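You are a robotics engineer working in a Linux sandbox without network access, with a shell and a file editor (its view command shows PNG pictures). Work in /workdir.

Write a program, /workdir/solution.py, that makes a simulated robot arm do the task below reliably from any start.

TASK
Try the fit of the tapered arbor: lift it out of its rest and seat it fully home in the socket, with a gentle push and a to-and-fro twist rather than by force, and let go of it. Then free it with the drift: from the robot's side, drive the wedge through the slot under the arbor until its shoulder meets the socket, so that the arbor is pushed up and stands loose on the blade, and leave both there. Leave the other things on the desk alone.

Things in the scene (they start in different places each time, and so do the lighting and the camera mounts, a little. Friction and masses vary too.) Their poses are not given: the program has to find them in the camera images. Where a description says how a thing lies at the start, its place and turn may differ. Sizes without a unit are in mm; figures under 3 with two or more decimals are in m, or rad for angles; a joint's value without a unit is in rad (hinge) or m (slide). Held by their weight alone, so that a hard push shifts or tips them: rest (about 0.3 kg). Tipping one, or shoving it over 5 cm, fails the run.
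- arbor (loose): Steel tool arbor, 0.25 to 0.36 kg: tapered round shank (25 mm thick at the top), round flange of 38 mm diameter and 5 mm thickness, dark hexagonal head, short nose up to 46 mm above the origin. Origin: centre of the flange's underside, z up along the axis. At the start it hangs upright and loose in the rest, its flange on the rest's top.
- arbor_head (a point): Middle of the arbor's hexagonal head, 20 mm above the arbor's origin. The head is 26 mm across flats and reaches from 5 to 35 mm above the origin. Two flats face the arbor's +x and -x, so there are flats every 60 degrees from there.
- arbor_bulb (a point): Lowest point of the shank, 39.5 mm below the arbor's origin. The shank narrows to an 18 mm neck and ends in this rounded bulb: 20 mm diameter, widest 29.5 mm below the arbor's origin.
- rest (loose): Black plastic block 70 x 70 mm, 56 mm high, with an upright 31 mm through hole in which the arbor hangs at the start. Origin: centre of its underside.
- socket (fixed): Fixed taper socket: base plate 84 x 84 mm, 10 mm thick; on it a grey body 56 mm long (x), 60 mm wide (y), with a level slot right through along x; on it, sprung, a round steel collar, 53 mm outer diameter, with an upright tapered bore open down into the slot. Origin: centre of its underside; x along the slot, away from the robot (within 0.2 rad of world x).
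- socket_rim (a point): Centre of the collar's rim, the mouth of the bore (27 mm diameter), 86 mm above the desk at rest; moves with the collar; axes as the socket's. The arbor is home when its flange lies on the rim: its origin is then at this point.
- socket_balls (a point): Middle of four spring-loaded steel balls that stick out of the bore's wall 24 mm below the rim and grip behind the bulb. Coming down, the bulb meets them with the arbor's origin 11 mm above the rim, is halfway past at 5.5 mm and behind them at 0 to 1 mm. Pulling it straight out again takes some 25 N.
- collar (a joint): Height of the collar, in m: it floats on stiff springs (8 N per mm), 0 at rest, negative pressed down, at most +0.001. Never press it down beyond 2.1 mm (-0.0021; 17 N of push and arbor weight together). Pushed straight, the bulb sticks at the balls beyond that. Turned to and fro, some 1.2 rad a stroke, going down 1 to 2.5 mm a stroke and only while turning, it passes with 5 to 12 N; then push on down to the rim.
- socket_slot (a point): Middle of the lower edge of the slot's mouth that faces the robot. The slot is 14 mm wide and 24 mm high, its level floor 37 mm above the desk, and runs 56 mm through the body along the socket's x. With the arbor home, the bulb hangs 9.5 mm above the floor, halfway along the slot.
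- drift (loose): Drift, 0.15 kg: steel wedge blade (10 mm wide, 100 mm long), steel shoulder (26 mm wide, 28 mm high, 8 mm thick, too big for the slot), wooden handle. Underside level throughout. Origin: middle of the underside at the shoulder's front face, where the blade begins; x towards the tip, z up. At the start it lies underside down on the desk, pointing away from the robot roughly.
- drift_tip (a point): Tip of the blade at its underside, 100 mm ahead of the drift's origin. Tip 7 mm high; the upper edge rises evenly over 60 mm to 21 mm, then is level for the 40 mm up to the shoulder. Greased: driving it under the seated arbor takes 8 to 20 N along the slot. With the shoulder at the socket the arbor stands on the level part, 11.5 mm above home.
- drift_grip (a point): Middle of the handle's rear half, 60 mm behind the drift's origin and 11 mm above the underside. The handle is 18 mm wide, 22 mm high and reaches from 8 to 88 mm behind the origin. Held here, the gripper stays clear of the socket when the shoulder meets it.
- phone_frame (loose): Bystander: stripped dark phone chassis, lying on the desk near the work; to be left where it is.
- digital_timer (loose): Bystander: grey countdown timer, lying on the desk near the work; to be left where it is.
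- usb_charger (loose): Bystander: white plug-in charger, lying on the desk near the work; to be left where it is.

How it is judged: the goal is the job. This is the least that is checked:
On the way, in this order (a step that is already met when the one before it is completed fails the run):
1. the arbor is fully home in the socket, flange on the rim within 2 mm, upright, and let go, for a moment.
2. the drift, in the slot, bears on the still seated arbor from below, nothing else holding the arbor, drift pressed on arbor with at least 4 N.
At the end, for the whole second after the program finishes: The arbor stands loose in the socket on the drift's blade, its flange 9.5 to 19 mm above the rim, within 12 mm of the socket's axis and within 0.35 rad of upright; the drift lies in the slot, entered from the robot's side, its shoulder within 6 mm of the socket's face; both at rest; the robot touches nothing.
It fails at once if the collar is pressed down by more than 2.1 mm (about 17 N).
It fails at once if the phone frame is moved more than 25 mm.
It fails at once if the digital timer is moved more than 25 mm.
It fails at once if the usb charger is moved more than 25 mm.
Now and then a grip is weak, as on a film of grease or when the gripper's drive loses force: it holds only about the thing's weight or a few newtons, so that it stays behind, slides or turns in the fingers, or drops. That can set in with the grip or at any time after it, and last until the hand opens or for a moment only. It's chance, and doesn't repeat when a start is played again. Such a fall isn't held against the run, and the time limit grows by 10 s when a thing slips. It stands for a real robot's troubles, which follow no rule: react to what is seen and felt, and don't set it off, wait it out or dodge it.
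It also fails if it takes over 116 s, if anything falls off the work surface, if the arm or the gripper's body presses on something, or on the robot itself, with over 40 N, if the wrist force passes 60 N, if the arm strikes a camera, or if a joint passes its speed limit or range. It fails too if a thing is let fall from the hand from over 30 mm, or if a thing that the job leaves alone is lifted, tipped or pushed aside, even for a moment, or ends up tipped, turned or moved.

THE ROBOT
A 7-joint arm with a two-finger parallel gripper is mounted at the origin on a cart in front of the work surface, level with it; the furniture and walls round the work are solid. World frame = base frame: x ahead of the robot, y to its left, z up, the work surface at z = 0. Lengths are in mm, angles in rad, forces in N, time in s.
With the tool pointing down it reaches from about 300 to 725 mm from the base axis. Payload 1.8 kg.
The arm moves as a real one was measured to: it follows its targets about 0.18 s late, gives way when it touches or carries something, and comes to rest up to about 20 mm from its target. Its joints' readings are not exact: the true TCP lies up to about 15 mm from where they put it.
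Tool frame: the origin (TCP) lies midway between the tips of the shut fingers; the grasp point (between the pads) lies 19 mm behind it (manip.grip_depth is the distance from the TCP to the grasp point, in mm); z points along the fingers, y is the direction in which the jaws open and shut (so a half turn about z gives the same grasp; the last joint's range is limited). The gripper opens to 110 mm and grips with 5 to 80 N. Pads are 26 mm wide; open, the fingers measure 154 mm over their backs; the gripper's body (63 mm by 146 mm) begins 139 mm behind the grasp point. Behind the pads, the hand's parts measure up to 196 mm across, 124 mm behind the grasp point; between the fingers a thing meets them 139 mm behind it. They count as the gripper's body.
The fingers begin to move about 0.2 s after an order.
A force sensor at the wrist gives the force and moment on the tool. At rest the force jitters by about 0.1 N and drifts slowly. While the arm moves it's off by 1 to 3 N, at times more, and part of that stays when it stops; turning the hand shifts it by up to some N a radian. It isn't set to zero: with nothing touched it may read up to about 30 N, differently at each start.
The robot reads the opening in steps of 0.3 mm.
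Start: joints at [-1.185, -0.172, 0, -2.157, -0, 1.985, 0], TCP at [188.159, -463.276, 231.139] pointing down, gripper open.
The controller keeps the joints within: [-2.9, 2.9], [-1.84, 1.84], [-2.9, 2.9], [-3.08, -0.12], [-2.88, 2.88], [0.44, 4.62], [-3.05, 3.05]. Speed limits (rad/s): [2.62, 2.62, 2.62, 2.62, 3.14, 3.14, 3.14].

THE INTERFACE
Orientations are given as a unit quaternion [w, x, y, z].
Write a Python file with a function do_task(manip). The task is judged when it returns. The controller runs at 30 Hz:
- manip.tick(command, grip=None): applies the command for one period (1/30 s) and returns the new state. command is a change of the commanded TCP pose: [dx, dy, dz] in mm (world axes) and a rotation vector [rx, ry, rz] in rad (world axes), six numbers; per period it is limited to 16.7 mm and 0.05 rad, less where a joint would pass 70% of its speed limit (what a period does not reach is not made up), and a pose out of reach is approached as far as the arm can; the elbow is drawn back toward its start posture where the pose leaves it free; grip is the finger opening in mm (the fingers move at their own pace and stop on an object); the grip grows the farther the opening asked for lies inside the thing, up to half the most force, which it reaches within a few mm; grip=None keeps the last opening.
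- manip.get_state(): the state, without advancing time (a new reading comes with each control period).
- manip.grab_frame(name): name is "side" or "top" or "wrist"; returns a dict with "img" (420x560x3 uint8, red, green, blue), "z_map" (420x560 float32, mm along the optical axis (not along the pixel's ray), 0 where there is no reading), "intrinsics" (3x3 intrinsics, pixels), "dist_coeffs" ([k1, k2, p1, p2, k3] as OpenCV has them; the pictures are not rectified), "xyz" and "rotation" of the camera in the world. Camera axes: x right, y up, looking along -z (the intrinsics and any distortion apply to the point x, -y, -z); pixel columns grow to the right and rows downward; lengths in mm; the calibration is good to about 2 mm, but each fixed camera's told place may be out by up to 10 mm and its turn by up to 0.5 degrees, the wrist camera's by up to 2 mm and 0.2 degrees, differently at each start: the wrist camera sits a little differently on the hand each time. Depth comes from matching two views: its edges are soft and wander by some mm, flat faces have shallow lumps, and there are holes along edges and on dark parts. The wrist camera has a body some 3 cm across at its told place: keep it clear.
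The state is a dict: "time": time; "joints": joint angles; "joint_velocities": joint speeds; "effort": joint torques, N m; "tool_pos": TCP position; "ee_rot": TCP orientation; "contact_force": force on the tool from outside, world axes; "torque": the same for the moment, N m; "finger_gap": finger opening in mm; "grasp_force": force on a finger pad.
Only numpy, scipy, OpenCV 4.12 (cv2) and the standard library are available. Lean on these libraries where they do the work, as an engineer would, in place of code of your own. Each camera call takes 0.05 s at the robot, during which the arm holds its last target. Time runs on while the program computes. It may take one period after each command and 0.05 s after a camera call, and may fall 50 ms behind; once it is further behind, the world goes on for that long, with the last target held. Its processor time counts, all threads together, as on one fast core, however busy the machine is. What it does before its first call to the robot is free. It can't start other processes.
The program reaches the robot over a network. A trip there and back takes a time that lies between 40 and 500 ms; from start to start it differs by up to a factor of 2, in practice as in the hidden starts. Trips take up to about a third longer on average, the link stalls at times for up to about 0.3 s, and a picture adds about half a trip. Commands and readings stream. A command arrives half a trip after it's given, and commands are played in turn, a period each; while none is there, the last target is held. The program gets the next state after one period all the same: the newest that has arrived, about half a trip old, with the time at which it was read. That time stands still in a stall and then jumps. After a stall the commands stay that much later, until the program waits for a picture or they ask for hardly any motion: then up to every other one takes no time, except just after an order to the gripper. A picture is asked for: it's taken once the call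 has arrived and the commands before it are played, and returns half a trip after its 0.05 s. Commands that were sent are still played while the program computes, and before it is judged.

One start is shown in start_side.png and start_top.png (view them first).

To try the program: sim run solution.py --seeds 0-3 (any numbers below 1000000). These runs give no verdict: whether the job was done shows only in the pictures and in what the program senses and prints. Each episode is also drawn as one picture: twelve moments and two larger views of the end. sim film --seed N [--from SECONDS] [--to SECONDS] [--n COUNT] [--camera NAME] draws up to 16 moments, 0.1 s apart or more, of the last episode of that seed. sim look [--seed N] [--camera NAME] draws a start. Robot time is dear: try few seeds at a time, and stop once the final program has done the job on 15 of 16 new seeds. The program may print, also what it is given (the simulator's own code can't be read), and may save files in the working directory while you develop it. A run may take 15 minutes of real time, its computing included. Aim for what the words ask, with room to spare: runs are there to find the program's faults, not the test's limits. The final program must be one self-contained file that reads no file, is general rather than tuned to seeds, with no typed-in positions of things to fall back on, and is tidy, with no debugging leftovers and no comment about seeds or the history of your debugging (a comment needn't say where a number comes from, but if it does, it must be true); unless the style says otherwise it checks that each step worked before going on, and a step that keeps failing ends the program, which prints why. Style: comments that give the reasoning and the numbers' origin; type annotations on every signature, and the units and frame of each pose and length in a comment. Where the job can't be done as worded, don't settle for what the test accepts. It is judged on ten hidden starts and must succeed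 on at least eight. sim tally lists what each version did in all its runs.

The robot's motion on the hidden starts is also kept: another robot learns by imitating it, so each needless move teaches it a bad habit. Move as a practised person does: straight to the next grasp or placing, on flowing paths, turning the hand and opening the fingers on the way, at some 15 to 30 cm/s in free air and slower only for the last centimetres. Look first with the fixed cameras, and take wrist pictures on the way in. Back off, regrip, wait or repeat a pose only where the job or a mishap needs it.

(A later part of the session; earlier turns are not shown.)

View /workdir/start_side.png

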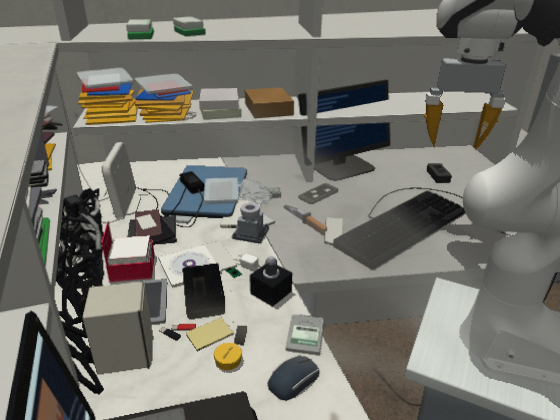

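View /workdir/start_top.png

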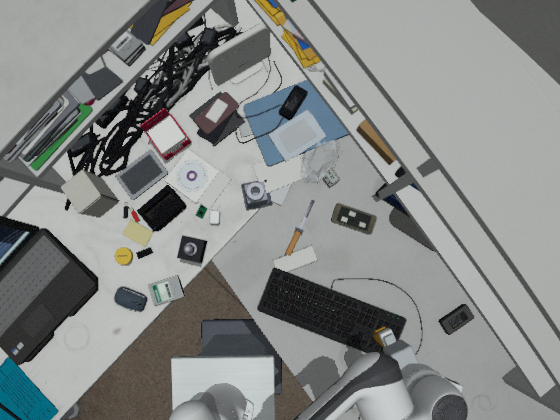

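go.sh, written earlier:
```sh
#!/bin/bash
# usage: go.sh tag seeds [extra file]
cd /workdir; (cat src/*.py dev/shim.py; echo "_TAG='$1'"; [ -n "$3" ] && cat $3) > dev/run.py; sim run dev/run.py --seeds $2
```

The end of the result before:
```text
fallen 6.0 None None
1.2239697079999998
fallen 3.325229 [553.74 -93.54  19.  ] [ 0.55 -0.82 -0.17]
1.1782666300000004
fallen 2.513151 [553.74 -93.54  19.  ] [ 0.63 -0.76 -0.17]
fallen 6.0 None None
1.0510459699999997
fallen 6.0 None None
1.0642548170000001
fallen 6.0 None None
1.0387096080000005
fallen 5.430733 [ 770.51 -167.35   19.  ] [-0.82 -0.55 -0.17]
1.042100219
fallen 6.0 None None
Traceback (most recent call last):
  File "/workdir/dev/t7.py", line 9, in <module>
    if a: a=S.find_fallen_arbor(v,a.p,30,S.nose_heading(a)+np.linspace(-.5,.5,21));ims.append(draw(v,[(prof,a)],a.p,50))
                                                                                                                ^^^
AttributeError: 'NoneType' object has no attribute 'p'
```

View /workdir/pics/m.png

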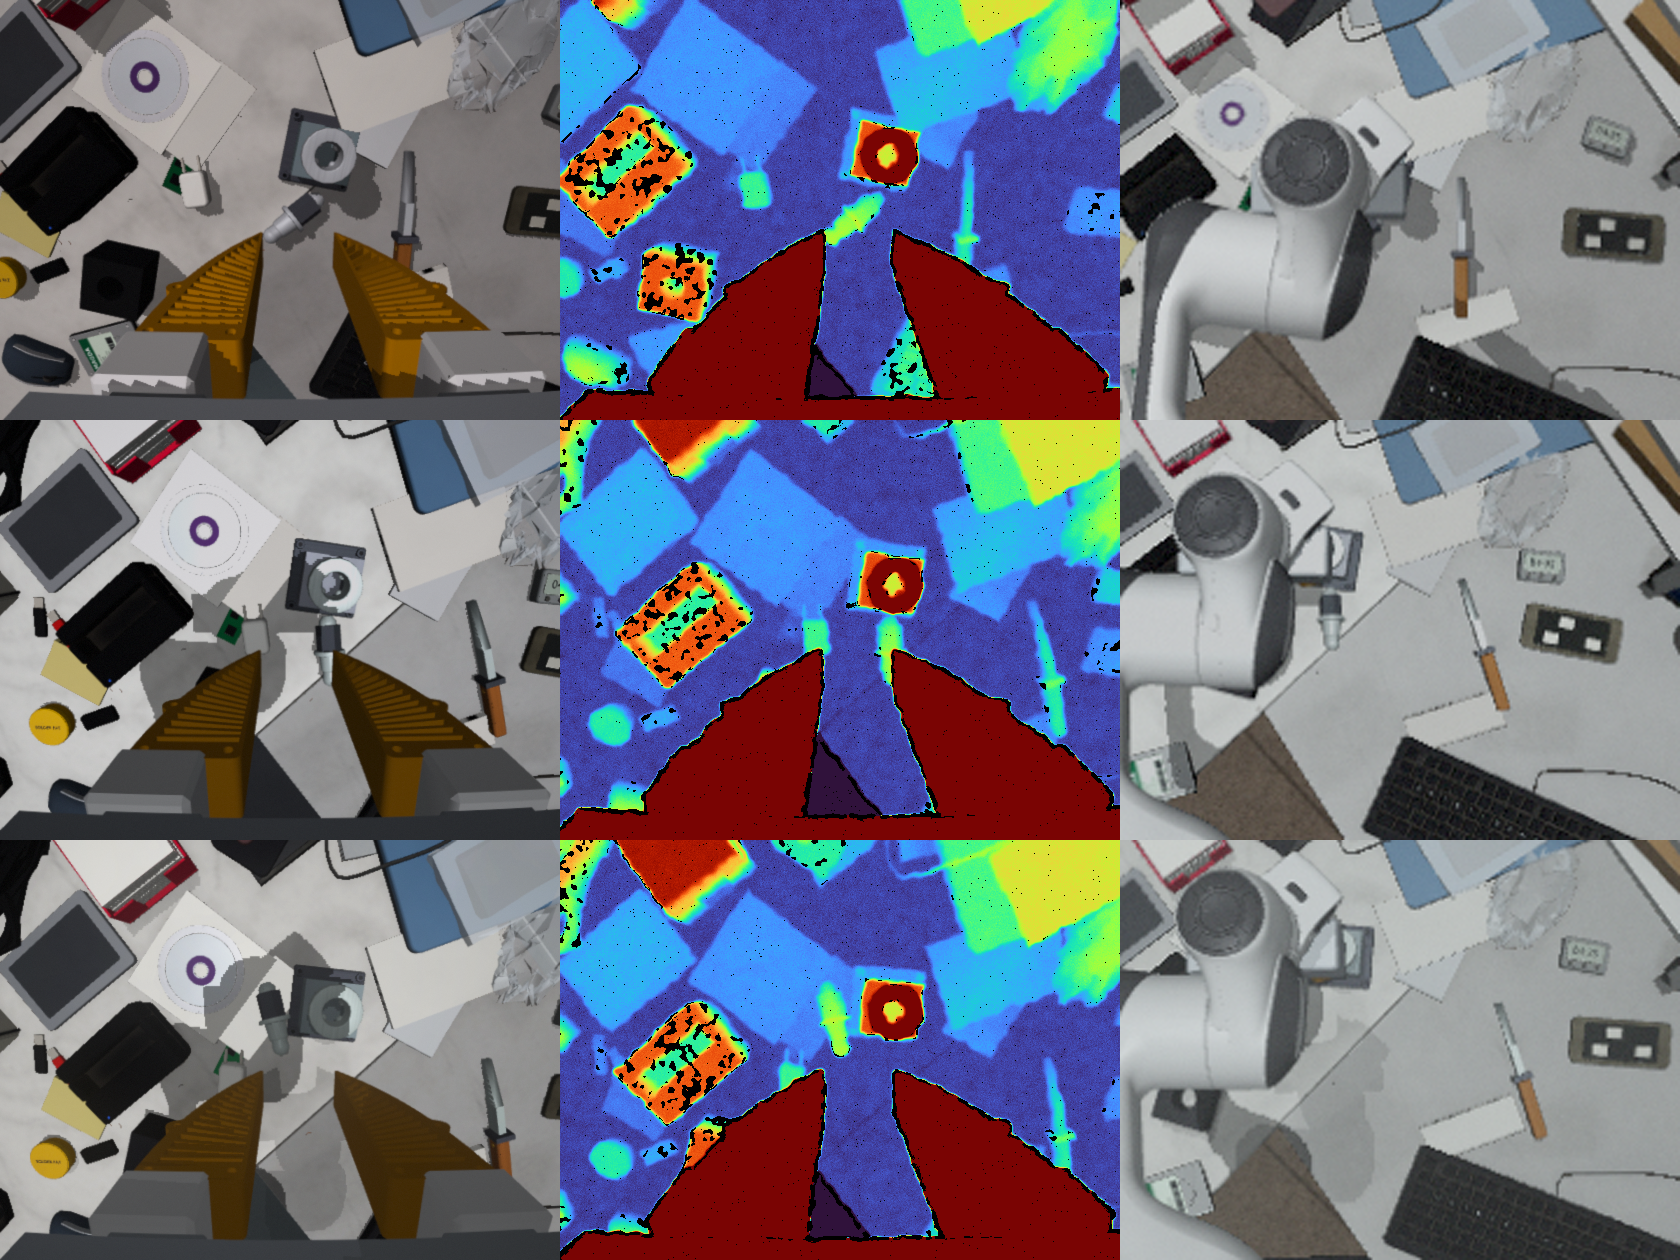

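```bash
cd /workdir; python3 - <<'E'
s=open('src/c_see.py').read()
s=s.replace("cell, floor = 2.0, 11.0  # mm; heights count from above the papers and the socket's plate","cell = 4.0 if reach > 60 else 1.75  # mm\n    floor = 11.0  # mm: heights count from above the papers and the socket's plate")
s=s.replace("np.arange(-28, 29) * cell] * 2","np.arange(-round(56 / cell), round(56 / cell) + 1) * cell] * 2").replace("(0, 0), 1.0)\n        window = cv2.dilate(inside.astype(np.float32), np.ones((7, 7), np.uint8))","(0, 0), 2.5 / cell)\n        window = (cv2.distanceTransform((~inside).astype(np.uint8), cv2.DIST_L2, 3) * cell < 6.5).astype(np.float32)")
s=s.replace("covered > 0.75","covered > 0.7").replace("None, 6.0 ** 2","None, 9.0 ** 2")
open('src/c_see.py','w').write(s)
E
sed -i 's/^        if a: a=/        if a: print(S.spot_socket(top))\n        if a: a=/; s/;ims.append(draw(v,\[(prof,a)\],a.p,50))/\n        if a: ims.append(draw(v,[(prof,a)],a.p,50))/' dev/t7.py; python3 dev/t7.py
```

View /workdir/pics/m.png

```text
fallen 5.817963 [ 379.74 -175.54   19.  ] [ 0.97 -0.19 -0.17]
0.39312170199999996
[ 620.15 -118.53    0.  ]
fallen 6.0330906 [ 362.24 -173.79   19.  ] [ 0.99  0.   -0.17]
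fallen 3.5225616 [551.74 -91.54  19.  ] [ 0.55 -0.82 -0.17]
0.39643984199999993
[ 620.15 -118.53    0.  ]
fallen 2.674642 [553.49 -93.29  19.  ] [ 0.63 -0.76 -0.17]
fallen 8.602216 [575.23  -9.54  19.  ] [ 0.91 -0.38 -0.17]
0.38414166100000013
[648.61 -79.85   0.  ]
fallen 8.393191 [573.48 -13.04  19.  ] [ 0.98  0.11 -0.17]
fallen 8.516275 [571.23  -5.54  19.  ] [ 0.91 -0.38 -0.17]
0.3928532330000003
[648.61 -79.85   0.  ]
fallen 8.290153 [569.48  -5.54  19.  ] [ 0.93 -0.33 -0.17]
fallen 8.494553 [602.51  20.65  19.  ] [-0.91 -0.38 -0.17]
0.39105786799999986
[671.62 -44.87   0.  ]
fallen 8.2249155 [604.26  20.65  19.  ] [-0.93 -0.33 -0.17]
fallen 4.443968 [578.51 -75.35  19.  ] [ 0.99  0.   -0.17]
0.3871479820000001
[671.62 -44.87   0.  ]
fallen 4.6646442 [580.26 -71.85  19.  ] [ 0.98  0.05 -0.17]
fallen 8.6599655 [587.54  45.03  19.  ] [ 0.91 -0.38 -0.17]
0.3971702910000001
[688.94 -53.81   0.  ]
fallen 8.395469 [587.54  45.03  19.  ] [ 0.93 -0.33 -0.17]
fallen 3.1161978 [659.54 -14.97  19.  ] [ 0.97  0.19 -0.17]
0.38987635099999984
[688.94 -53.81   0.  ]
fallen 2.347082 [661.29 -13.22  19.  ] [ 0.96  0.24 -0.17]
[ 0.14  0.45  0.13 -2.12 -0.98  2.03 -0.58] [0.8  0.87 0.11 0.48 1.68 1.02 1.97] [-1.09 -1.07  4.82  0.01  0.01  0.02] [array([207.,  41., 582.]), array([471., 128., 305.])]
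[-0.29  0.21 -0.02 -2.2   0.92  1.85 -2.41] [0.31 0.51 0.12 0.29 1.19 0.56 1.13] [-1.35  0.62 -1.04 -0.01  0.   -0.  ] [array([139., -43., 625.]), array([ 442., -140.,  395.])]
[-0.29  0.31  0.   -2.2   0.95  1.94 -2.49] [0.   0.22 0.05 0.   0.08 0.17 0.18] [-1.68 -1.54 -1.02  0.   -0.   -0.  ] [array([169., -50., 608.]), array([ 449., -132.,  345.])]
[-0.33  0.2  -0.04 -2.18  0.87  1.81 -2.41] [0.08 0.21 0.11 0.04 0.15 0.23 0.16] [ 4.22  0.4  -1.77  0.   -0.   -0.  ] [array([135., -49., 626.]), array([ 437., -166.,  405.])]
[-0.13 -0.08  0.33 -2.3  -0.    2.23  0.21] [0.13 0.47 0.31 0.41 0.74 0.57 1.46] [-1.46  0.99  1.2   0.01  0.    0.  ]
[ 0.17  0.44  0.1  -2.13 -0.97  2.05  2.56] [0.79 0.86 0.11 0.48 1.68 1.   1.98] [-2.1  -0.97  4.12  0.    0.02  0.02] [array([205.,  44., 583.]), array([469., 127., 305.])]
[-0.28  0.21 -0.02 -2.2   0.92  1.85  0.73] [0.31 0.5  0.12 0.28 1.18 0.57 1.11] [-1.4   0.6  -1.4  -0.01  0.   -0.  ] [array([139., -43., 625.]), array([ 442., -141.,  395.])]
[-0.28  0.32 -0.   -2.2   0.95  1.94  0.65] [0.   0.22 0.04 0.   0.08 0.17 0.18] [-1.94 -1.31 -1.44  0.   -0.   -0.  ] [array([169., -50., 608.]), array([ 449., -133.,  345.])]
[-0.32  0.2  -0.04 -2.18  0.87  1.82  0.73] [0.08 0.22 0.08 0.04 0.15 0.23 0.15] [ 4.59  0.09 -1.68  0.01 -0.   -0.  ] [array([135., -49., 627.]), array([ 437., -166.,  405.])]
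[ 0.05 -0.08  0.15 -2.3  -0.02  2.23  0.22] [0.18 0.22 0.13 0.28 0.4  0.32 0.25] [-0.97  1.78 -1.03  0.01  0.    0.  ]
```

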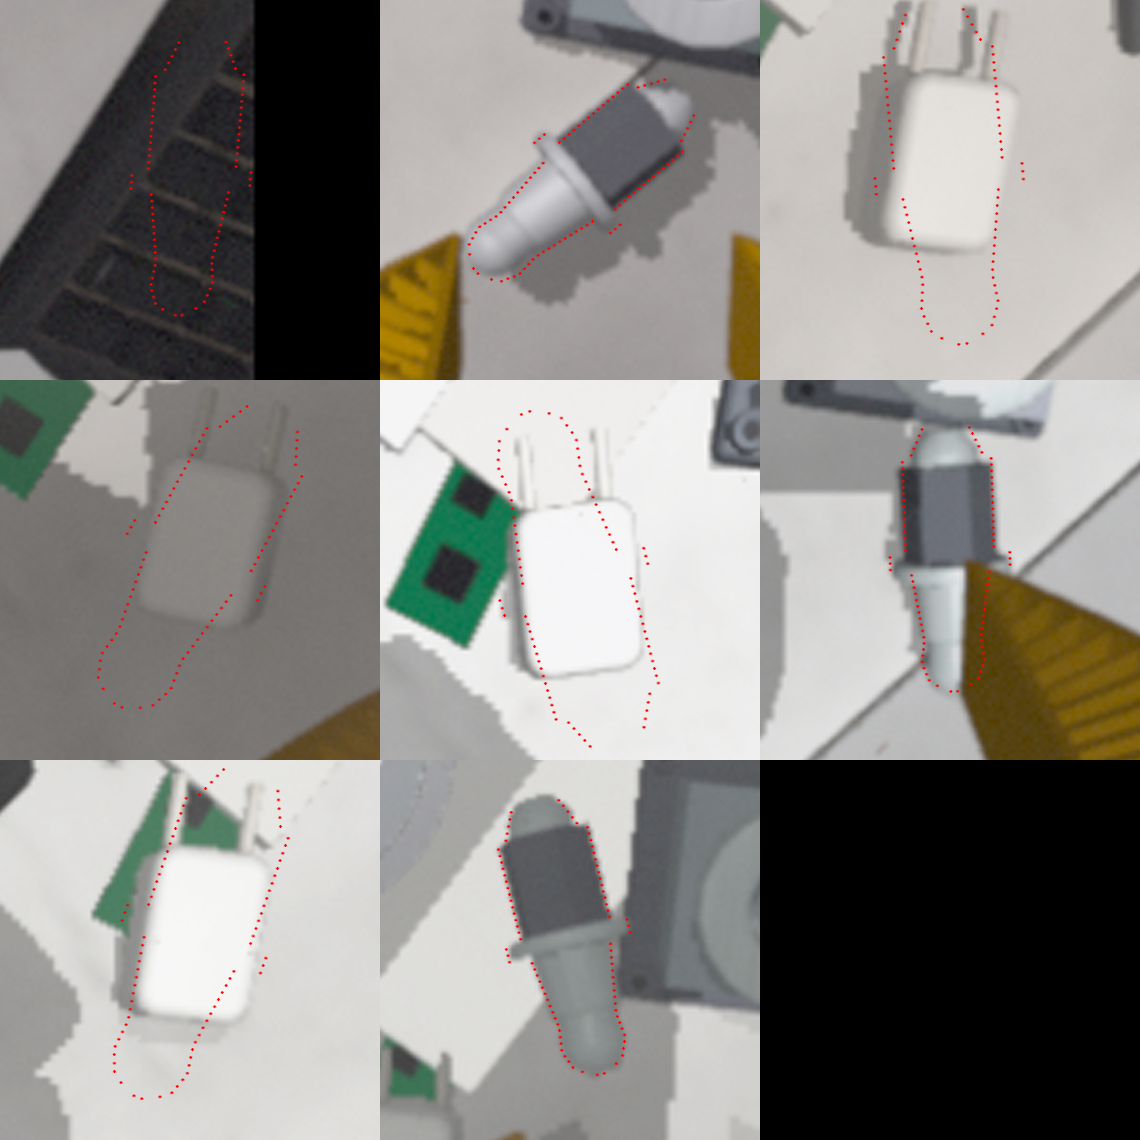

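```bash
cd /workdir; python3 - <<'E'
def sub(s,a,b):
    assert s.count(a)==1,(s.count(a),a); return s.replace(a,b)
s=open('src/c_see.py').read()
s=sub(s,"None, 9.0 ** 2  # mm^2, mean squared misfit","None, 5.0 ** 2  # mm^2: the arbor fits to about 3 mm rms, the clutter to 5.5 mm or worse")
open('src/c_see.py','w').write(s)
s=open('src/b_arm.py').read()
s=sub(s,", turn_speed: float = TURN_SPEED)",")")
s=sub(s,"speed is in mm/s, turn_speed in rad/s, ramp in s.","speed is in mm/s and ramp in s.")
s=sub(s,"    speed = min(speed, turn_speed * turned_by * along[-1] / max(np.linalg.norm(rotation), 1e-6))","""    # A tilt counts double: it swings the whole wrist, whose joints turn faster than the hand.
    speed = min(speed, TURN_SPEED * turned_by * along[-1] / max(np.linalg.norm(rotation * [2, 2, 1]), 1e-6))""")
s=sub(s,"        speed = np.linalg.norm(shifts[0] - shifts[-1]) / (len(ages) * DT)","        speed = np.linalg.norm((errors[0] - errors[-1]) * [1, 1, 1, TOOL_LENGTH, TOOL_LENGTH, 0]) / (len(ages) * DT)")
open('src/b_arm.py','w').write(s)
s=open('src/d_task.py').read()
s=s.replace(", turn_speed: float = TURN_SPEED","").replace(", turn_speed=turn_speed","").replace(", turn_speed=0.8","").replace("    # The wrist's joints turn faster than the hand in this roll, hence the lower turning speed.\n","")
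s=sub(s,'''    away = (arbor.at([0, 0, 20]) - socket.p) * [1, 1, 0]
    distance = np.linalg.norm(away)
    # Near the socket the hand leans away from it, so that the fingers' backs pass its body.
    lean = 0.3 if distance < 90 else 0.0
    held = take_fallen_arbor(arm, arbor, np.cross(UP, away / distance) * lean, (21, 9 + 10 * lean))
''','''    # Beside the socket the hand rolls away from it, so that the finger's back passes its body.
    beside = upright(arbor.at([0, 0, 20]), nose_heading(arbor))
    x, y, _ = beside.local(socket.p)
    lean = 0.3 * np.sign(y) if abs(x) < 55 and abs(y) < 90 else 0.0
    held = take_fallen_arbor(arm, arbor, beside.R[:, 0] * lean, (23, 9 + 12 * abs(lean)))
''')
s=sub(s,"find_fallen_arbor(view, middle, 210,","find_fallen_arbor(view, middle, 180,")
open('src/d_task.py','w').write(s)
E
echo '[[26,0.5,99,25.9],[26,0.9,99,25.9],[26,1.3,99,25.9]]' > dev/cases.json; dev/go.sh f 11-13 dev/h_drop.py | grep -v "^seed .* drawn"; sim tally | tail -2
```

```text
seed 11: ran (61.97 s, 0.87 s of it while the program computed)
  peaks (forces smoothed over 0.04 s; joint_speed as a share of its limit): {'wrist_N': 17.45, 'joint_speed': 0.53}
  printed:
    CASE [26, 1.3, 99, 25.9]
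    grip 23.715 [-0.74 -0.77  1.57  0.    0.    0.02]
    held [-0.94  0.    8.43] None [ 634.36 -113.     -0.56] -0.18064
    The arbor needs a new grip.
    fallen 2.8500686 [ 543.45 -147.52   19.  ] [ 0.38 -0.91 -0.17]
    The arbor has fallen over; standing it up in the rest.
    fallen 2.16649 [ 545.2  -145.77   19.  ] [ 0.42 -0.89 -0.17]
    fallen 2.3130693 [496.18 -45.8   19.  ] [ 0.05  0.98 -0.17]
    grip 23.715 [0.12 0.04 0.37 0.   0.   0.  ]
    held [ 0.12 -0.    9.63] [0.18 0.58 9.81] [ 633.99 -112.76   -0.43] -0.18463999999999994
    0 10.5 7.6 2.8 8.5 [0.1 0.3 0.7]
    1 9.0 7.6 8.6 8.5 [-0.4  1.   7.5]
    2 7.6 7.6 8.9 8.5 [-0.6 -0.3  7.6]
    3 3.8 7.6 9.5 8.5 [0.7 0.1 7. ]
    4 -0.0 7.6 10.1 8.5 [ 0.8 -0.8  6.1]
    nose [ 1.61  0.25 -0.35]
    drift 15.81 [-0.35  0.43  0.49 -0.    0.    0.  ]
    held [ 0.4   0.82  0.06  1.43 -4.17 -6.98]
    support 0.6450323462486267
    mouth [-0.7   0.8   0.43  0.    0.    0.  ]
    entry 0.9831241868290101 4.791925205379208
    driven 102.05929684420987 -0.45326050158836034 15.163394060626283 6.281233729840451 150 True
    Done: the arbor stands 10.6 mm above home, the shoulder 0.3 mm from the socket.
    collar peak 8.8 delay 0.37..0.58
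    data/r_f_471256.pkl
seed 12: ran (62.63 s, 0.74 s of it while the program computed)
  peaks (forces smoothed over 0.04 s; joint_speed as a share of its limit): {'wrist_N': 19.57, 'joint_speed': 0.52}
  printed:
    CASE [26, 0.9, 99, 25.9]
    grip 23.715 [-1.15 -1.2   1.7  -0.   -0.    0.  ]
    held [-1.46  0.    8.3 ] None [665.18 -49.71  -0.31] -0.10904000000000001
    The arbor needs a new grip.
    fallen 3.4773042 [579.02 -95.59  19.  ] [ 0.7  -0.7  -0.17]
    The arbor has fallen over; standing it up in the rest.
    fallen 2.404965 [580.77 -93.84  19.  ] [ 0.73 -0.66 -0.17]
    fallen 2.5578048 [522.82 -96.39  19.  ] [ 0.    0.99 -0.17]
    grip 23.715 [ 0.7   0.73  0.83  0.01 -0.    0.  ]
    held [ 0.7  -0.    9.16] [ 0.89 -0.4   8.82] [664.37 -51.5   -0.31] -0.12472
    0 11.6 7.6 2.8 8.5 [0.4 0.3 1. ]
    1 9.9 7.6 7.4 8.5 [0.5 0.4 6.9]
    2 9.1 7.6 7.8 8.5 [ 0.1 -0.5  8.9]
    3 7.0 7.6 9.6 9.5 [1.  0.6 8. ]
    4 0.6 7.6 9.9 9.5 [ 0.5 -0.6  8. ]
    5 0.7 7.6 9.9 9.5 [ 0.7 -0.2  6.8]
    nose [ 1.45 -0.64 -0.12]
    drift 15.555000000000001 [ 0.14  0.42 -0.28 -0.    0.    0.  ]
    held [ -0.54  -0.29  -0.49  -0.26 -12.61   1.25]
    support 0.7115771770477295
    mouth [0.21 0.24 0.31 0.   0.   0.  ]
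    entry 1.185589049549964 4.272580536955964
    driven 101.38412516789995 -0.08872990590817388 16.148792933236365 7.238260762992737 149 True
    Done: the arbor stands 11.2 mm above home, the shoulder 0.7 mm from the socket.
    collar peak 9.3 delay 0.35..0.61
    data/r_f_475002.pkl
seed 13: ran (62.09 s, 0.74 s of it while the program computed)
  peaks (forces smoothed over 0.04 s; joint_speed as a share of its limit): {'wrist_N': 19.24, 'joint_speed': 0.54}
  printed:
    CASE [26, 0.5, 99, 25.9]
    grip 23.715 [-0.23 -0.63  1.04  0.    0.   -0.  ]
    held [0.09 0.   8.96] None [679.18 -58.63  -0.3 ] -0.08904000000000002
    The arbor needs a new grip.
    fallen 3.0147052 [444.66 -26.66  19.  ] [ 0.91 -0.38 -0.17]
    The arbor has fallen over; standing it up in the rest.
    fallen 2.2528298 [446.41 -26.66  19.  ] [ 0.89 -0.42 -0.17]
    fallen 2.223135 [503.93 -76.33  19.  ] [ 0.    0.99 -0.17]
    grip 22.950000000000003 [ 0.03 -0.42  0.52  0.    0.    0.  ]
    held [0.   0.   9.48] [0.01 1.61 9.51] [679.81 -58.74  -0.32] -0.08872000000000002
    0 11.4 7.6 2.8 8.5 [-0.8 -0.9  0.8]
    1 9.1 7.6 8.0 8.5 [-0.1  0.3  9. ]
    2 7.6 7.6 8.3 8.5 [-0.2 -0.2  7.4]
    3 4.0 7.6 9.2 8.5 [-0.3  0.6  6. ]
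    4 0.0 7.6 10.1 8.5 [ 0.8 -0.7  6.2]
    nose [ 1.28 -0.22 -0.41]
    drift 14.535000000000002 [-0.55  0.55 -0.9  -0.    0.   -0.  ]
    held [ -0.45   0.88   0.24   0.89 -15.27  -4.23]
    support 0.5539491176605225
    mouth [-1.19  0.18  0.32  0.    0.    0.  ]
    entry 1.0441954577964088 4.856877328033605
    driven 101.53001369203817 0.13936138881047846 14.290367383145965 6.858593813526092 143 True
    Done: the arbor stands 10.8 mm above home, the shoulder 1.0 mm from the socket.
    collar peak 9.1 delay 0.36..0.56
    data/r_f_496220.pkl
3 run
version 8, dev/run.py: 3 runs, on seeds 11-13; peak wrist force 20 N, highest fall 84 mm, largest shift of a thing to be left alone 8 mm
The program as it stands hasn't run.
```

```bash
cd /workdir; sim film --seed 13 --from 6 --to 38 --n 16 --camera side; cat > dev/t4.py <<'E'
from lib import *
import io,contextlib
for fn in sys.argv[1:]:
    log,fr=pickle.load(open(fn,'rb'));V=lambda k:view(fr[k][2],log[min(fr[k][1],len(log)-1)]['joints'])
    top=S.survey(fr[0][2])
    with contextlib.redirect_stdout(io.StringIO()): so=S.measure_socket(V(2),S.spot_socket(top));so=S.measure_mouth(V(-2),so)
    i=fr[-2][1];slot=so@S.SLOT;h=S.measure_held_drift(V(-2),S.HANDLE_GRASP.inverse());print(fn)
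    for l in log[i:i+56:6]:
        f=lambda k:slot.inverse()@S.Pose(*l[k])@h@S.TIP
        print('%.2f'%l['time'],f('goal').p,f('pose').p,'%.3f'%f('pose').yaw,l['trim']*[1,1,1,1e3,1e3,1e3],l['slide'][[0,2,4,6]],(l['joints']-log[i]['joints'])[[0,2,4,6]]*1e3,l['joints'][2].round(3))
    # where the bystander (white charger) and the rest were, first and later
    print([ (S.find_nose(V(k),S.spot_rest(top),35,90,120)) for k in range(1,len(fr)-4) if S.find_nose(V(k),S.spot_rest(top),35,90,120) is not None])
E
python3 dev/t4.py data/r_f_*
```

```text
picture: /workdir/pics/part_1_13.png
data/r_f_471256.pkl
53.10 [-19.75  -0.73   2.77] [-22.33   0.2    1.96] 0.005 [-1.81  0.34  1.15  0.31  2.43 -2.43] [ 1. -1. -1.  1.] [0. 0. 0. 0.] 0.193
53.29 [-16.21  -0.27   3.14] [-21.28   0.35   2.  ] 0.004 [-1.81  0.34  1.15  0.31  2.43 -2.43] [ 1. -1. -1.  1.] [0.01 0.02 0.02 0.12] 0.193
53.49 [-11.01   0.01   3.37] [-21.21   0.35   2.06] 0.004 [-1.81  0.34  1.15  0.31  2.43 -2.43] [ 1. -1. -1.  1.] [ 0.04  0.   -0.14  0.15] 0.193
53.58 [-5.81 -0.01  3.37] [-19.92   0.4    2.93] 0.004 [-1.81  0.34  1.15  0.31  2.43 -2.43] [ 1. -1. -1.  1.] [ 0.02  0.05 -2.37  2.08] 0.193
53.91 [-0.72 -0.02  3.37] [-13.54   0.29   4.3 ] -0.002 [-1.81  0.34  1.15  0.31  2.43 -2.43] [ 1. -1. -1.  1.] [  6.14  -6.3  -20.64  25.1 ] 0.186
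54.11 [ 4.48 -0.04  3.37] [-10.91   0.28   3.25] -0.003 [-1.81  0.34  1.08  0.16  2.3  -2.48] [ 1. -1. -1.  1.] [  7.76  -9.29 -23.61  26.96] 0.183
54.28 [ 9.16 -0.06  3.12] [-7.81  0.56  3.7 ] -0.002 [-1.8   0.3   1.03 -0.02  2.05 -2.7 ] [ 1. -1. -1.  1.] [ 13.74 -15.95 -31.07  32.72] 0.177
54.45 [13.78 -0.07  2.19] [-2.65  1.    4.58] -0.002 [-1.76  0.16  0.87 -0.11  2.24 -3.01] [ 1. -1. -1.  1.] [ 20.17 -23.54 -38.2   37.75] 0.169
54.70 [18.5  -0.09  1.25] [3.2  0.93 4.58] -0.002 [-1.76 -0.    0.66 -0.18  2.69 -3.36] [ 1. -1. -1.  1.] [ 28.53 -34.78 -49.83  45.51] 0.158
54.88 [25.03 -0.11 -0.06] [7.67 0.75 4.21] -0.002 [-1.76 -0.05  0.61 -0.2   2.85 -3.47] [ 1. -1. -1.  1.] [ 34.24 -42.22 -57.33  50.82] 0.151
[array([476.47, 129.08, 102.12]), array([479.63, 111.87, 118.76]), array([455.97, 100.05, 117.27]), array([474.85, 125.61, 101.91])]
data/r_f_475002.pkl
53.83 [-21.71   0.34   2.64] [-24.03   1.78   2.02] -0.014 [-2.24  0.28  0.85 -2.93  2.77 -2.28] [ 1. -1. -1.  1.] [0. 0. 0. 0.] 0.329
53.98 [-18.18   0.36   3.23] [-23.59   1.84   1.85] -0.015 [-2.24  0.28  0.85 -2.93  2.77 -2.28] [ 1. -1. -1.  1.] [-0.   -0.11  0.    0.07] 0.329
54.20 [-12.98   0.32   3.6 ] [-23.6    1.79   1.83] -0.015 [-2.24  0.28  0.85 -2.93  2.77 -2.28] [ 1. -1. -1.  1.] [ 0.21 -0.54 -0.37  0.13] 0.328
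54.44 [-7.78  0.24  3.6 ] [-19.52   0.9    4.09] -0.015 [-2.24  0.28  0.85 -2.93  2.77 -2.28] [ 1. -1. -1.  1.] [ 14.01 -18.15 -13.5    7.74] 0.311
54.60 [-2.58  0.16  3.6 ] [-16.13   0.77   4.34] -0.014 [-2.24  0.28  0.85 -2.93  2.77 -2.28] [ 1. -1. -1.  1.] [ 25.28 -31.96 -23.04  13.29] 0.297
54.76 [2.02 0.09 3.6 ] [-12.14   1.04   3.85] -0.014 [-2.24  0.28  0.83 -2.64  2.76 -2.45] [ 1. -1. -1.  1.] [ 36.41 -45.49 -33.16  19.53] 0.283
55.00 [4.82 0.04 3.6 ] [-5.72  1.37  4.5 ] -0.013 [-2.24  0.22  0.73 -2.28  2.83 -2.77] [ 1. -1. -1.  1.] [ 53.32 -66.17 -48.14  28.77] 0.263
55.23 [10.02 -0.04  3.19] [0.12 1.3  4.38] -0.013 [-2.24  0.16  0.62 -1.98  3.23 -3.14] [ 1. -1. -1.  1.] [ 68.93 -85.23 -61.15  37.  ] 0.244
55.43 [15.22 -0.12  2.15] [3.34 1.09 4.07] -0.014 [-2.24  0.09  0.58 -1.79  3.61 -3.47] [ 1. -1. -1.  1.] [  82.4  -100.88  -68.01   41.18] 0.228
55.55 [20.42 -0.2   1.11] [5.93 1.02 4.36] -0.014 [-2.24  0.01  0.51 -1.59  4.06 -3.75] [ 1. -1. -1.  1.] [  89.8  -109.45  -73.06   44.6 ] 0.219
[array([509.61,  67.13, 102.05]), array([509.76,  50.94, 116.47]), array([497.13,  42.73, 113.95]), array([511.05,  64.56, 102.06])]
data/r_f_496220.pkl
53.59 [-20.19  -0.37   1.53] [-21.49   1.06   1.82] 0.008 [-1.66  0.15  1.22 -2.61  2.14 -2.32] [ 1. -1. -1.  1.] [0. 0. 0. 0.] 0.297
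53.86 [-16.66  -0.05   2.66] [-21.02   1.     1.49] 0.008 [-1.66  0.15  1.22 -2.61  2.14 -2.32] [ 1. -1. -1.  1.] [ 0.08 -0.77 -0.16  0.32] 0.296
54.05 [-11.46   0.15   3.37] [-20.92   0.8    1.57] 0.007 [-1.66  0.15  1.22 -2.61  2.14 -2.32] [ 1. -1. -1.  1.] [ 1.06 -2.32 -0.76  0.34] 0.295
54.24 [-6.26  0.15  3.37] [-18.08   0.1    3.28] 0.007 [-1.66  0.15  1.22 -2.61  2.14 -2.32] [ 1. -1. -1.  1.] [ 12.3  -14.78  -9.97   8.51] 0.282
54.42 [-1.06  0.15  3.37] [-14.16   0.2    4.23] 0.004 [-1.66  0.15  1.22 -2.61  2.14 -2.32] [ 1. -1. -1.  1.] [ 27.12 -29.51 -20.71  20.32] 0.267
54.67 [3.88 0.16 3.37] [-8.42  1.04  4.25] 0.004 [-1.66  0.12  1.14 -2.38  2.16 -2.4 ] [ 1. -1. -1.  1.] [ 45.28 -48.79 -31.21  28.33] 0.248
54.84 [9.08 0.16 3.13] [-3.24  1.24  4.74] 0.004 [-1.66  0.06  0.95 -2.15  2.56 -2.76] [ 1. -1. -1.  1.] [ 57.54 -62.65 -40.06  34.4 ] 0.234
55.07 [14.28  0.16  2.09] [2.59 1.11 4.62] 0.004 [-1.66  0.01  0.77 -1.93  3.17 -3.12] [ 1. -1. -1.  1.] [ 72.77 -79.86 -50.19  41.42] 0.217
55.26 [19.88  0.16  0.97] [7.41 0.99 4.43] 0.004 [-1.66 -0.01  0.67 -1.79  3.57 -3.34] [ 1. -1. -1.  1.] [ 85.23 -93.7  -58.04  47.07] 0.203
55.47 [28.54  0.16 -0.63] [12.78  0.88  3.52] 0.003 [-1.66 -0.01  0.67 -1.79  3.57 -3.34] [ 1. -1. -1.  1.] [  98.22 -108.07  -66.49   53.36] 0.189
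[array([491.1 , 141.42, 102.06]), array([492.42, 126.99, 115.72]), array([511.32, 113.6 , 116.6 ]), array([491.55, 137.73, 101.97])]
```

View /workdir/pics/part_1_13.png

```bash
cd /workdir; for f in 471256 496220; do python3 - $f <<'E'
import sys;sys.path.insert(0,'dev')
from lib import *
log,fr=pickle.load(open('data/r_f_%s.pkl'%sys.argv[1],'rb'));print([(k,round(log[min(i,len(log)-1)]['time'],1)) for k,(n,i,f) in enumerate(fr)])
E
done; python3 dev/pl.py data/r_f_496220.pkl 12 38 raw
```

View /workdir/pics/p.png

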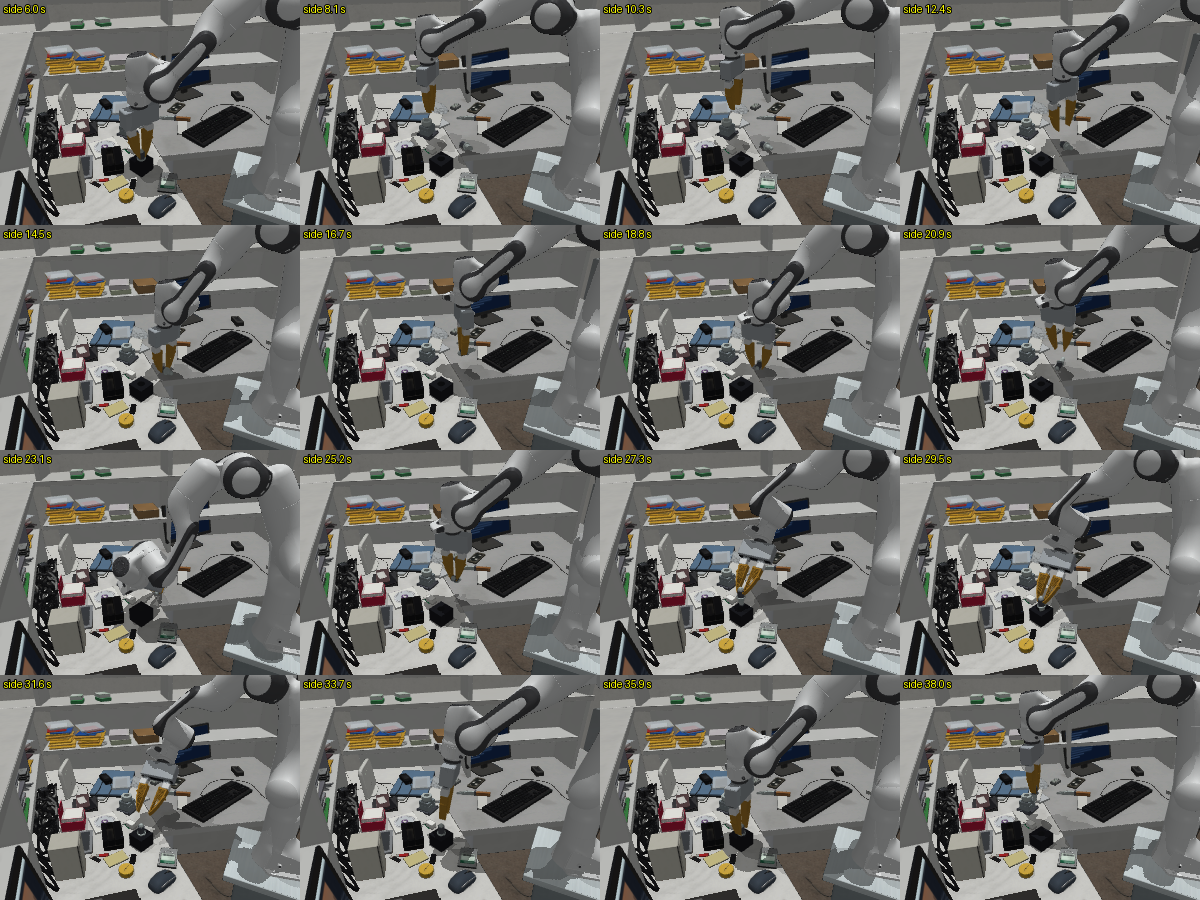

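```text
[(0, 0.5), (1, 4.0), (2, 8.2), (3, 8.7), (4, 9.1), (5, 10.8), (6, 13.0), (7, 18.9), (8, 20.8), (9, 28.1), (10, 30.6), (11, 34.7), (12, 39.0), (13, 46.7), (14, 49.4), (15, 53.1), (16, 59.2)]
[(0, 0.4), (1, 4.0), (2, 8.3), (3, 8.8), (4, 9.3), (5, 10.9), (6, 13.0), (7, 18.3), (8, 20.0), (9, 27.8), (10, 30.3), (11, 34.4), (12, 38.7), (13, 46.6), (14, 49.5), (15, 53.6), (16, 59.4)]
[('top', np.float64(0.4)), ('wrist', np.float64(4.0)), ('wrist', np.float64(8.3)), ('wrist', np.float64(8.8)), ('wrist', np.float64(9.4)), ('wrist', np.float64(10.9)), ('wrist', np.float64(13.0)), ('wrist', np.float64(18.3)), ('wrist', np.float64(20.0)), ('wrist', np.float64(27.8)), ('wrist', np.float64(30.3)), ('wrist', np.float64(34.4)), ('wrist', np.float64(38.7)), ('wrist', np.float64(46.6)), ('wrist', np.float64(49.5)), ('wrist', np.float64(53.6)), ('wrist', np.float64(59.4))]
```

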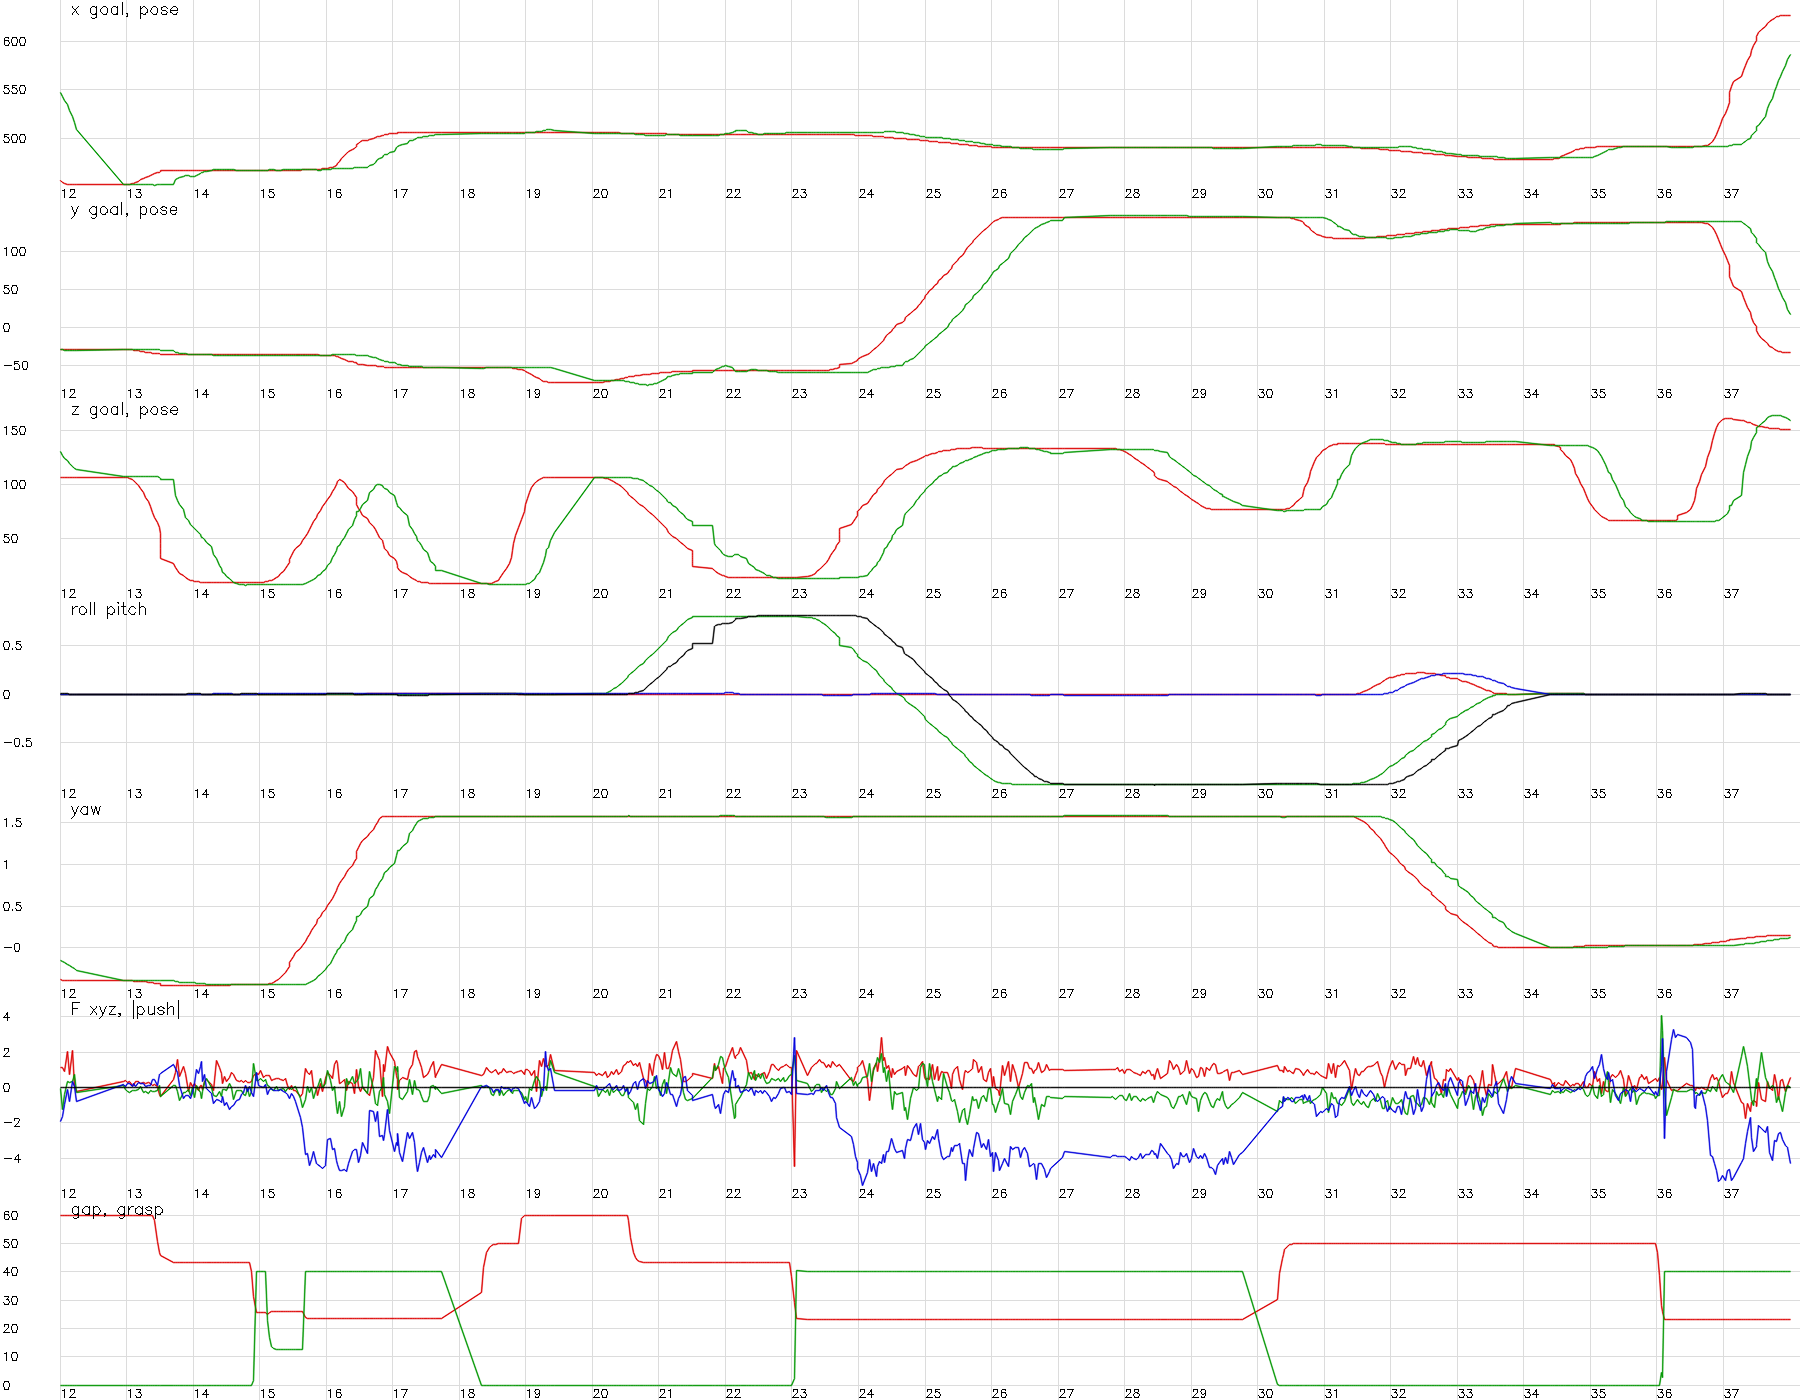

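```bash
cd /workdir; sed -i 's/arm.state\["grasp_force"\] > 15/arm.state["grasp_force"] > 28/' src/d_task.py
sed -i 's|motion / 0.002 \* (|motion / FRICTION_TRAVEL * (|; s|^ELBOW_RETURN|FRICTION_TRAVEL = np.full(7, 0.002)\nELBOW_RETURN|' src/b_arm.py
cat > dev/t_slot.py <<'E'
from fake import *
from lib import S
import io,contextlib
from multiprocessing import Pool
np.set_printoptions(precision=2,suppress=True,linewidth=170)
class Stop(Exception): pass
def run(cfg):
    f1,f3,w=cfg;S.JOINT_FRICTION=np.array([f1,.88,f3,.92,.73,.72,.44]);S.FRICTION_TRAVEL=np.array(w)*1e-3;E=[]
    for k in range(10):
        r=np.random.default_rng(k);rtt=r.uniform(.14,.32)
        m=Fake(rtt,(.84,.88,.52,.92,.73,.72,.44),(0,-.5,0,.2,0,-.1,0));a=S.Arm(m);a.picture('top');a.round_trip=rtt
        S.gripping=S.holding=lambda *x:True
        D=S.upright([r.uniform(490,560),r.uniform(-340,-230),0],r.uniform(-.3,.3));K=S.upright([r.uniform(615,680),r.uniform(-190,-40),0],r.uniform(-.2,.2))
        if D.p[1]>K.p[1]-110: K=S.upright([K.p[0],D.p[1]+110,0],K.yaw)
        a.follow(S.curve(a.goal,S.hand_down(K.p+[0,0,140],0),speed=400));a.hold(lambda:0,1.5,trim=S.ALL_AXES)
        a.follow(S.curve(a.goal,(D@S.HANDLE_GRASP).shifted([-8,0,55])));a.picture('w');a.round_trip=rtt;S.reach_down(a,D@S.HANDLE_GRASP);a.hold(lambda:0,.6)
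        held=S.HANDLE_GRASP.inverse();S.carry_to_slot(a,held,K@S.SLOT);a.picture('w');a.round_trip=rtt
        slot=K.shifted([0,r.normal()*1.2,0])@S.SLOT;st=a.step
        def step(*x,**kw):
            st(*x,**kw);p=slot.local((a.pose@held@S.TIP).p)
            if p[0]>0: E.append(p[1]);raise Stop
        a.step=step
        try:
            with contextlib.redirect_stdout(io.StringIO()): S.drive(a,held,slot,0)
        except Stop: pass
    return cfg,np.array(E),np.sqrt(np.mean(np.square(E)))
if __name__=='__main__':
    u=[2]*7;w=[2,2,10,2,2,2,2];x=[2,2,10,2,8,2,2]
    with Pool(4) as p:
        for r in p.map(run,[(.86,.5,u),(.84,.52,u),(.83,.6,u),(.83,.6,w),(.83,.6,x),(.8,.66,w),(.8,.66,u),(.8,.66,x)]): print(*r)
E
OMP_NUM_THREADS=1 OPENBLAS_NUM_THREADS=1 python3 dev/t_slot.py
python3 - <<'E'
import sys;sys.path.insert(0,'dev')
from lib import *
for fn in sorted(glob.glob('data/r_f_*')):
    log,fr=pickle.load(open(fn,'rb'));print(fn)
    for k in (1,2,5,6,8,11,12):
        v=view(fr[k][2],log[fr[k][1]]['joints']);P=v.points;img=fr[k][2]['img']
        m=((P[...,2]>17)&(P[...,2]<25)&(P[...,0]>540)&(P[...,0]<680)&(P[...,1]>-45)&(P[...,1]<90)).astype(np.uint8)
        m=cv2.erode(m,np.ones((5,5)));n,l,st,_=cv2.connectedComponentsWithStats(m)
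        if n>1: j=1+np.argmax(st[1:,4]);print('  ',k,P[l==j].mean(0),st[j,4])
E
```

```text
(0.86, 0.5, [2, 2, 2, 2, 2, 2, 2]) [-0.12 -1.44  0.46 -0.38 -0.65 -0.8  -0.35  0.7  -0.2  -0.41] 0.6575497474436027
(0.84, 0.52, [2, 2, 2, 2, 2, 2, 2]) [-0.19 -1.48  0.36 -0.41 -0.7  -0.84 -0.43  0.61 -0.21 -0.53] 0.6785899024551444
(0.83, 0.6, [2, 2, 2, 2, 2, 2, 2]) [-0.37 -1.55  0.16 -0.45 -0.8  -0.93 -0.58  0.45 -0.19 -0.66] 0.7272482821047425
(0.83, 0.6, [2, 2, 10, 2, 2, 2, 2]) [-0.31 -1.71  0.23 -0.49 -0.98 -1.15 -0.52  0.46 -0.17 -0.61] 0.8056623758980435
(0.83, 0.6, [2, 2, 10, 2, 8, 2, 2]) [-0.3  -1.68  0.24 -0.47 -1.19 -1.18 -0.52  0.47 -0.16 -0.61] 0.8311510493467382
(0.8, 0.66, [2, 2, 10, 2, 2, 2, 2]) [-0.45 -1.8   0.02 -0.52 -1.11 -1.17 -0.62  0.26 -0.21 -0.72] 0.8565712994112523
(0.8, 0.66, [2, 2, 2, 2, 2, 2, 2]) [-0.4  -1.63 -0.06 -0.47 -0.91 -1.03 -0.68  0.24 -0.23 -0.77] 0.781654394250347
(0.8, 0.66, [2, 2, 10, 2, 8, 2, 2]) [-0.45 -1.78  0.02 -0.51 -1.31 -1.33 -0.62  0.27 -0.2  -0.72] 0.9003485961365392
data/r_f_471256.pkl
   1 [576.38  41.01  23.35] 109
   2 [585.5   23.23  23.31] 127
   5 [579.55  23.79  23.28] 79
   8 [574.43  33.43  23.3 ] 174
   11 [581.91  46.56  22.74] 50
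   12 [596.98  35.88  23.71] 156
data/r_f_475002.pkl
   1 [608.17  31.53  23.84] 40
   2 [588.41  18.01  23.39] 39
   5 [606.26  20.53  23.97] 13
   8 [578.27  28.89  23.36] 132
   11 [584.26  33.86  23.25] 141
   12 [599.18  19.19  23.57] 37
data/r_f_496220.pkl
   1 [584.27  58.23  23.49] 163
   2 [608.7   51.72  23.57] 18
   5 [579.67  59.01  23.74] 41
   6 [595.24  50.91  23.38] 321
   8 [597.92  43.69  23.26] 56
   11 [580.99  70.47  23.19] 50
   12 [608.09  49.4   23.18] 58
```

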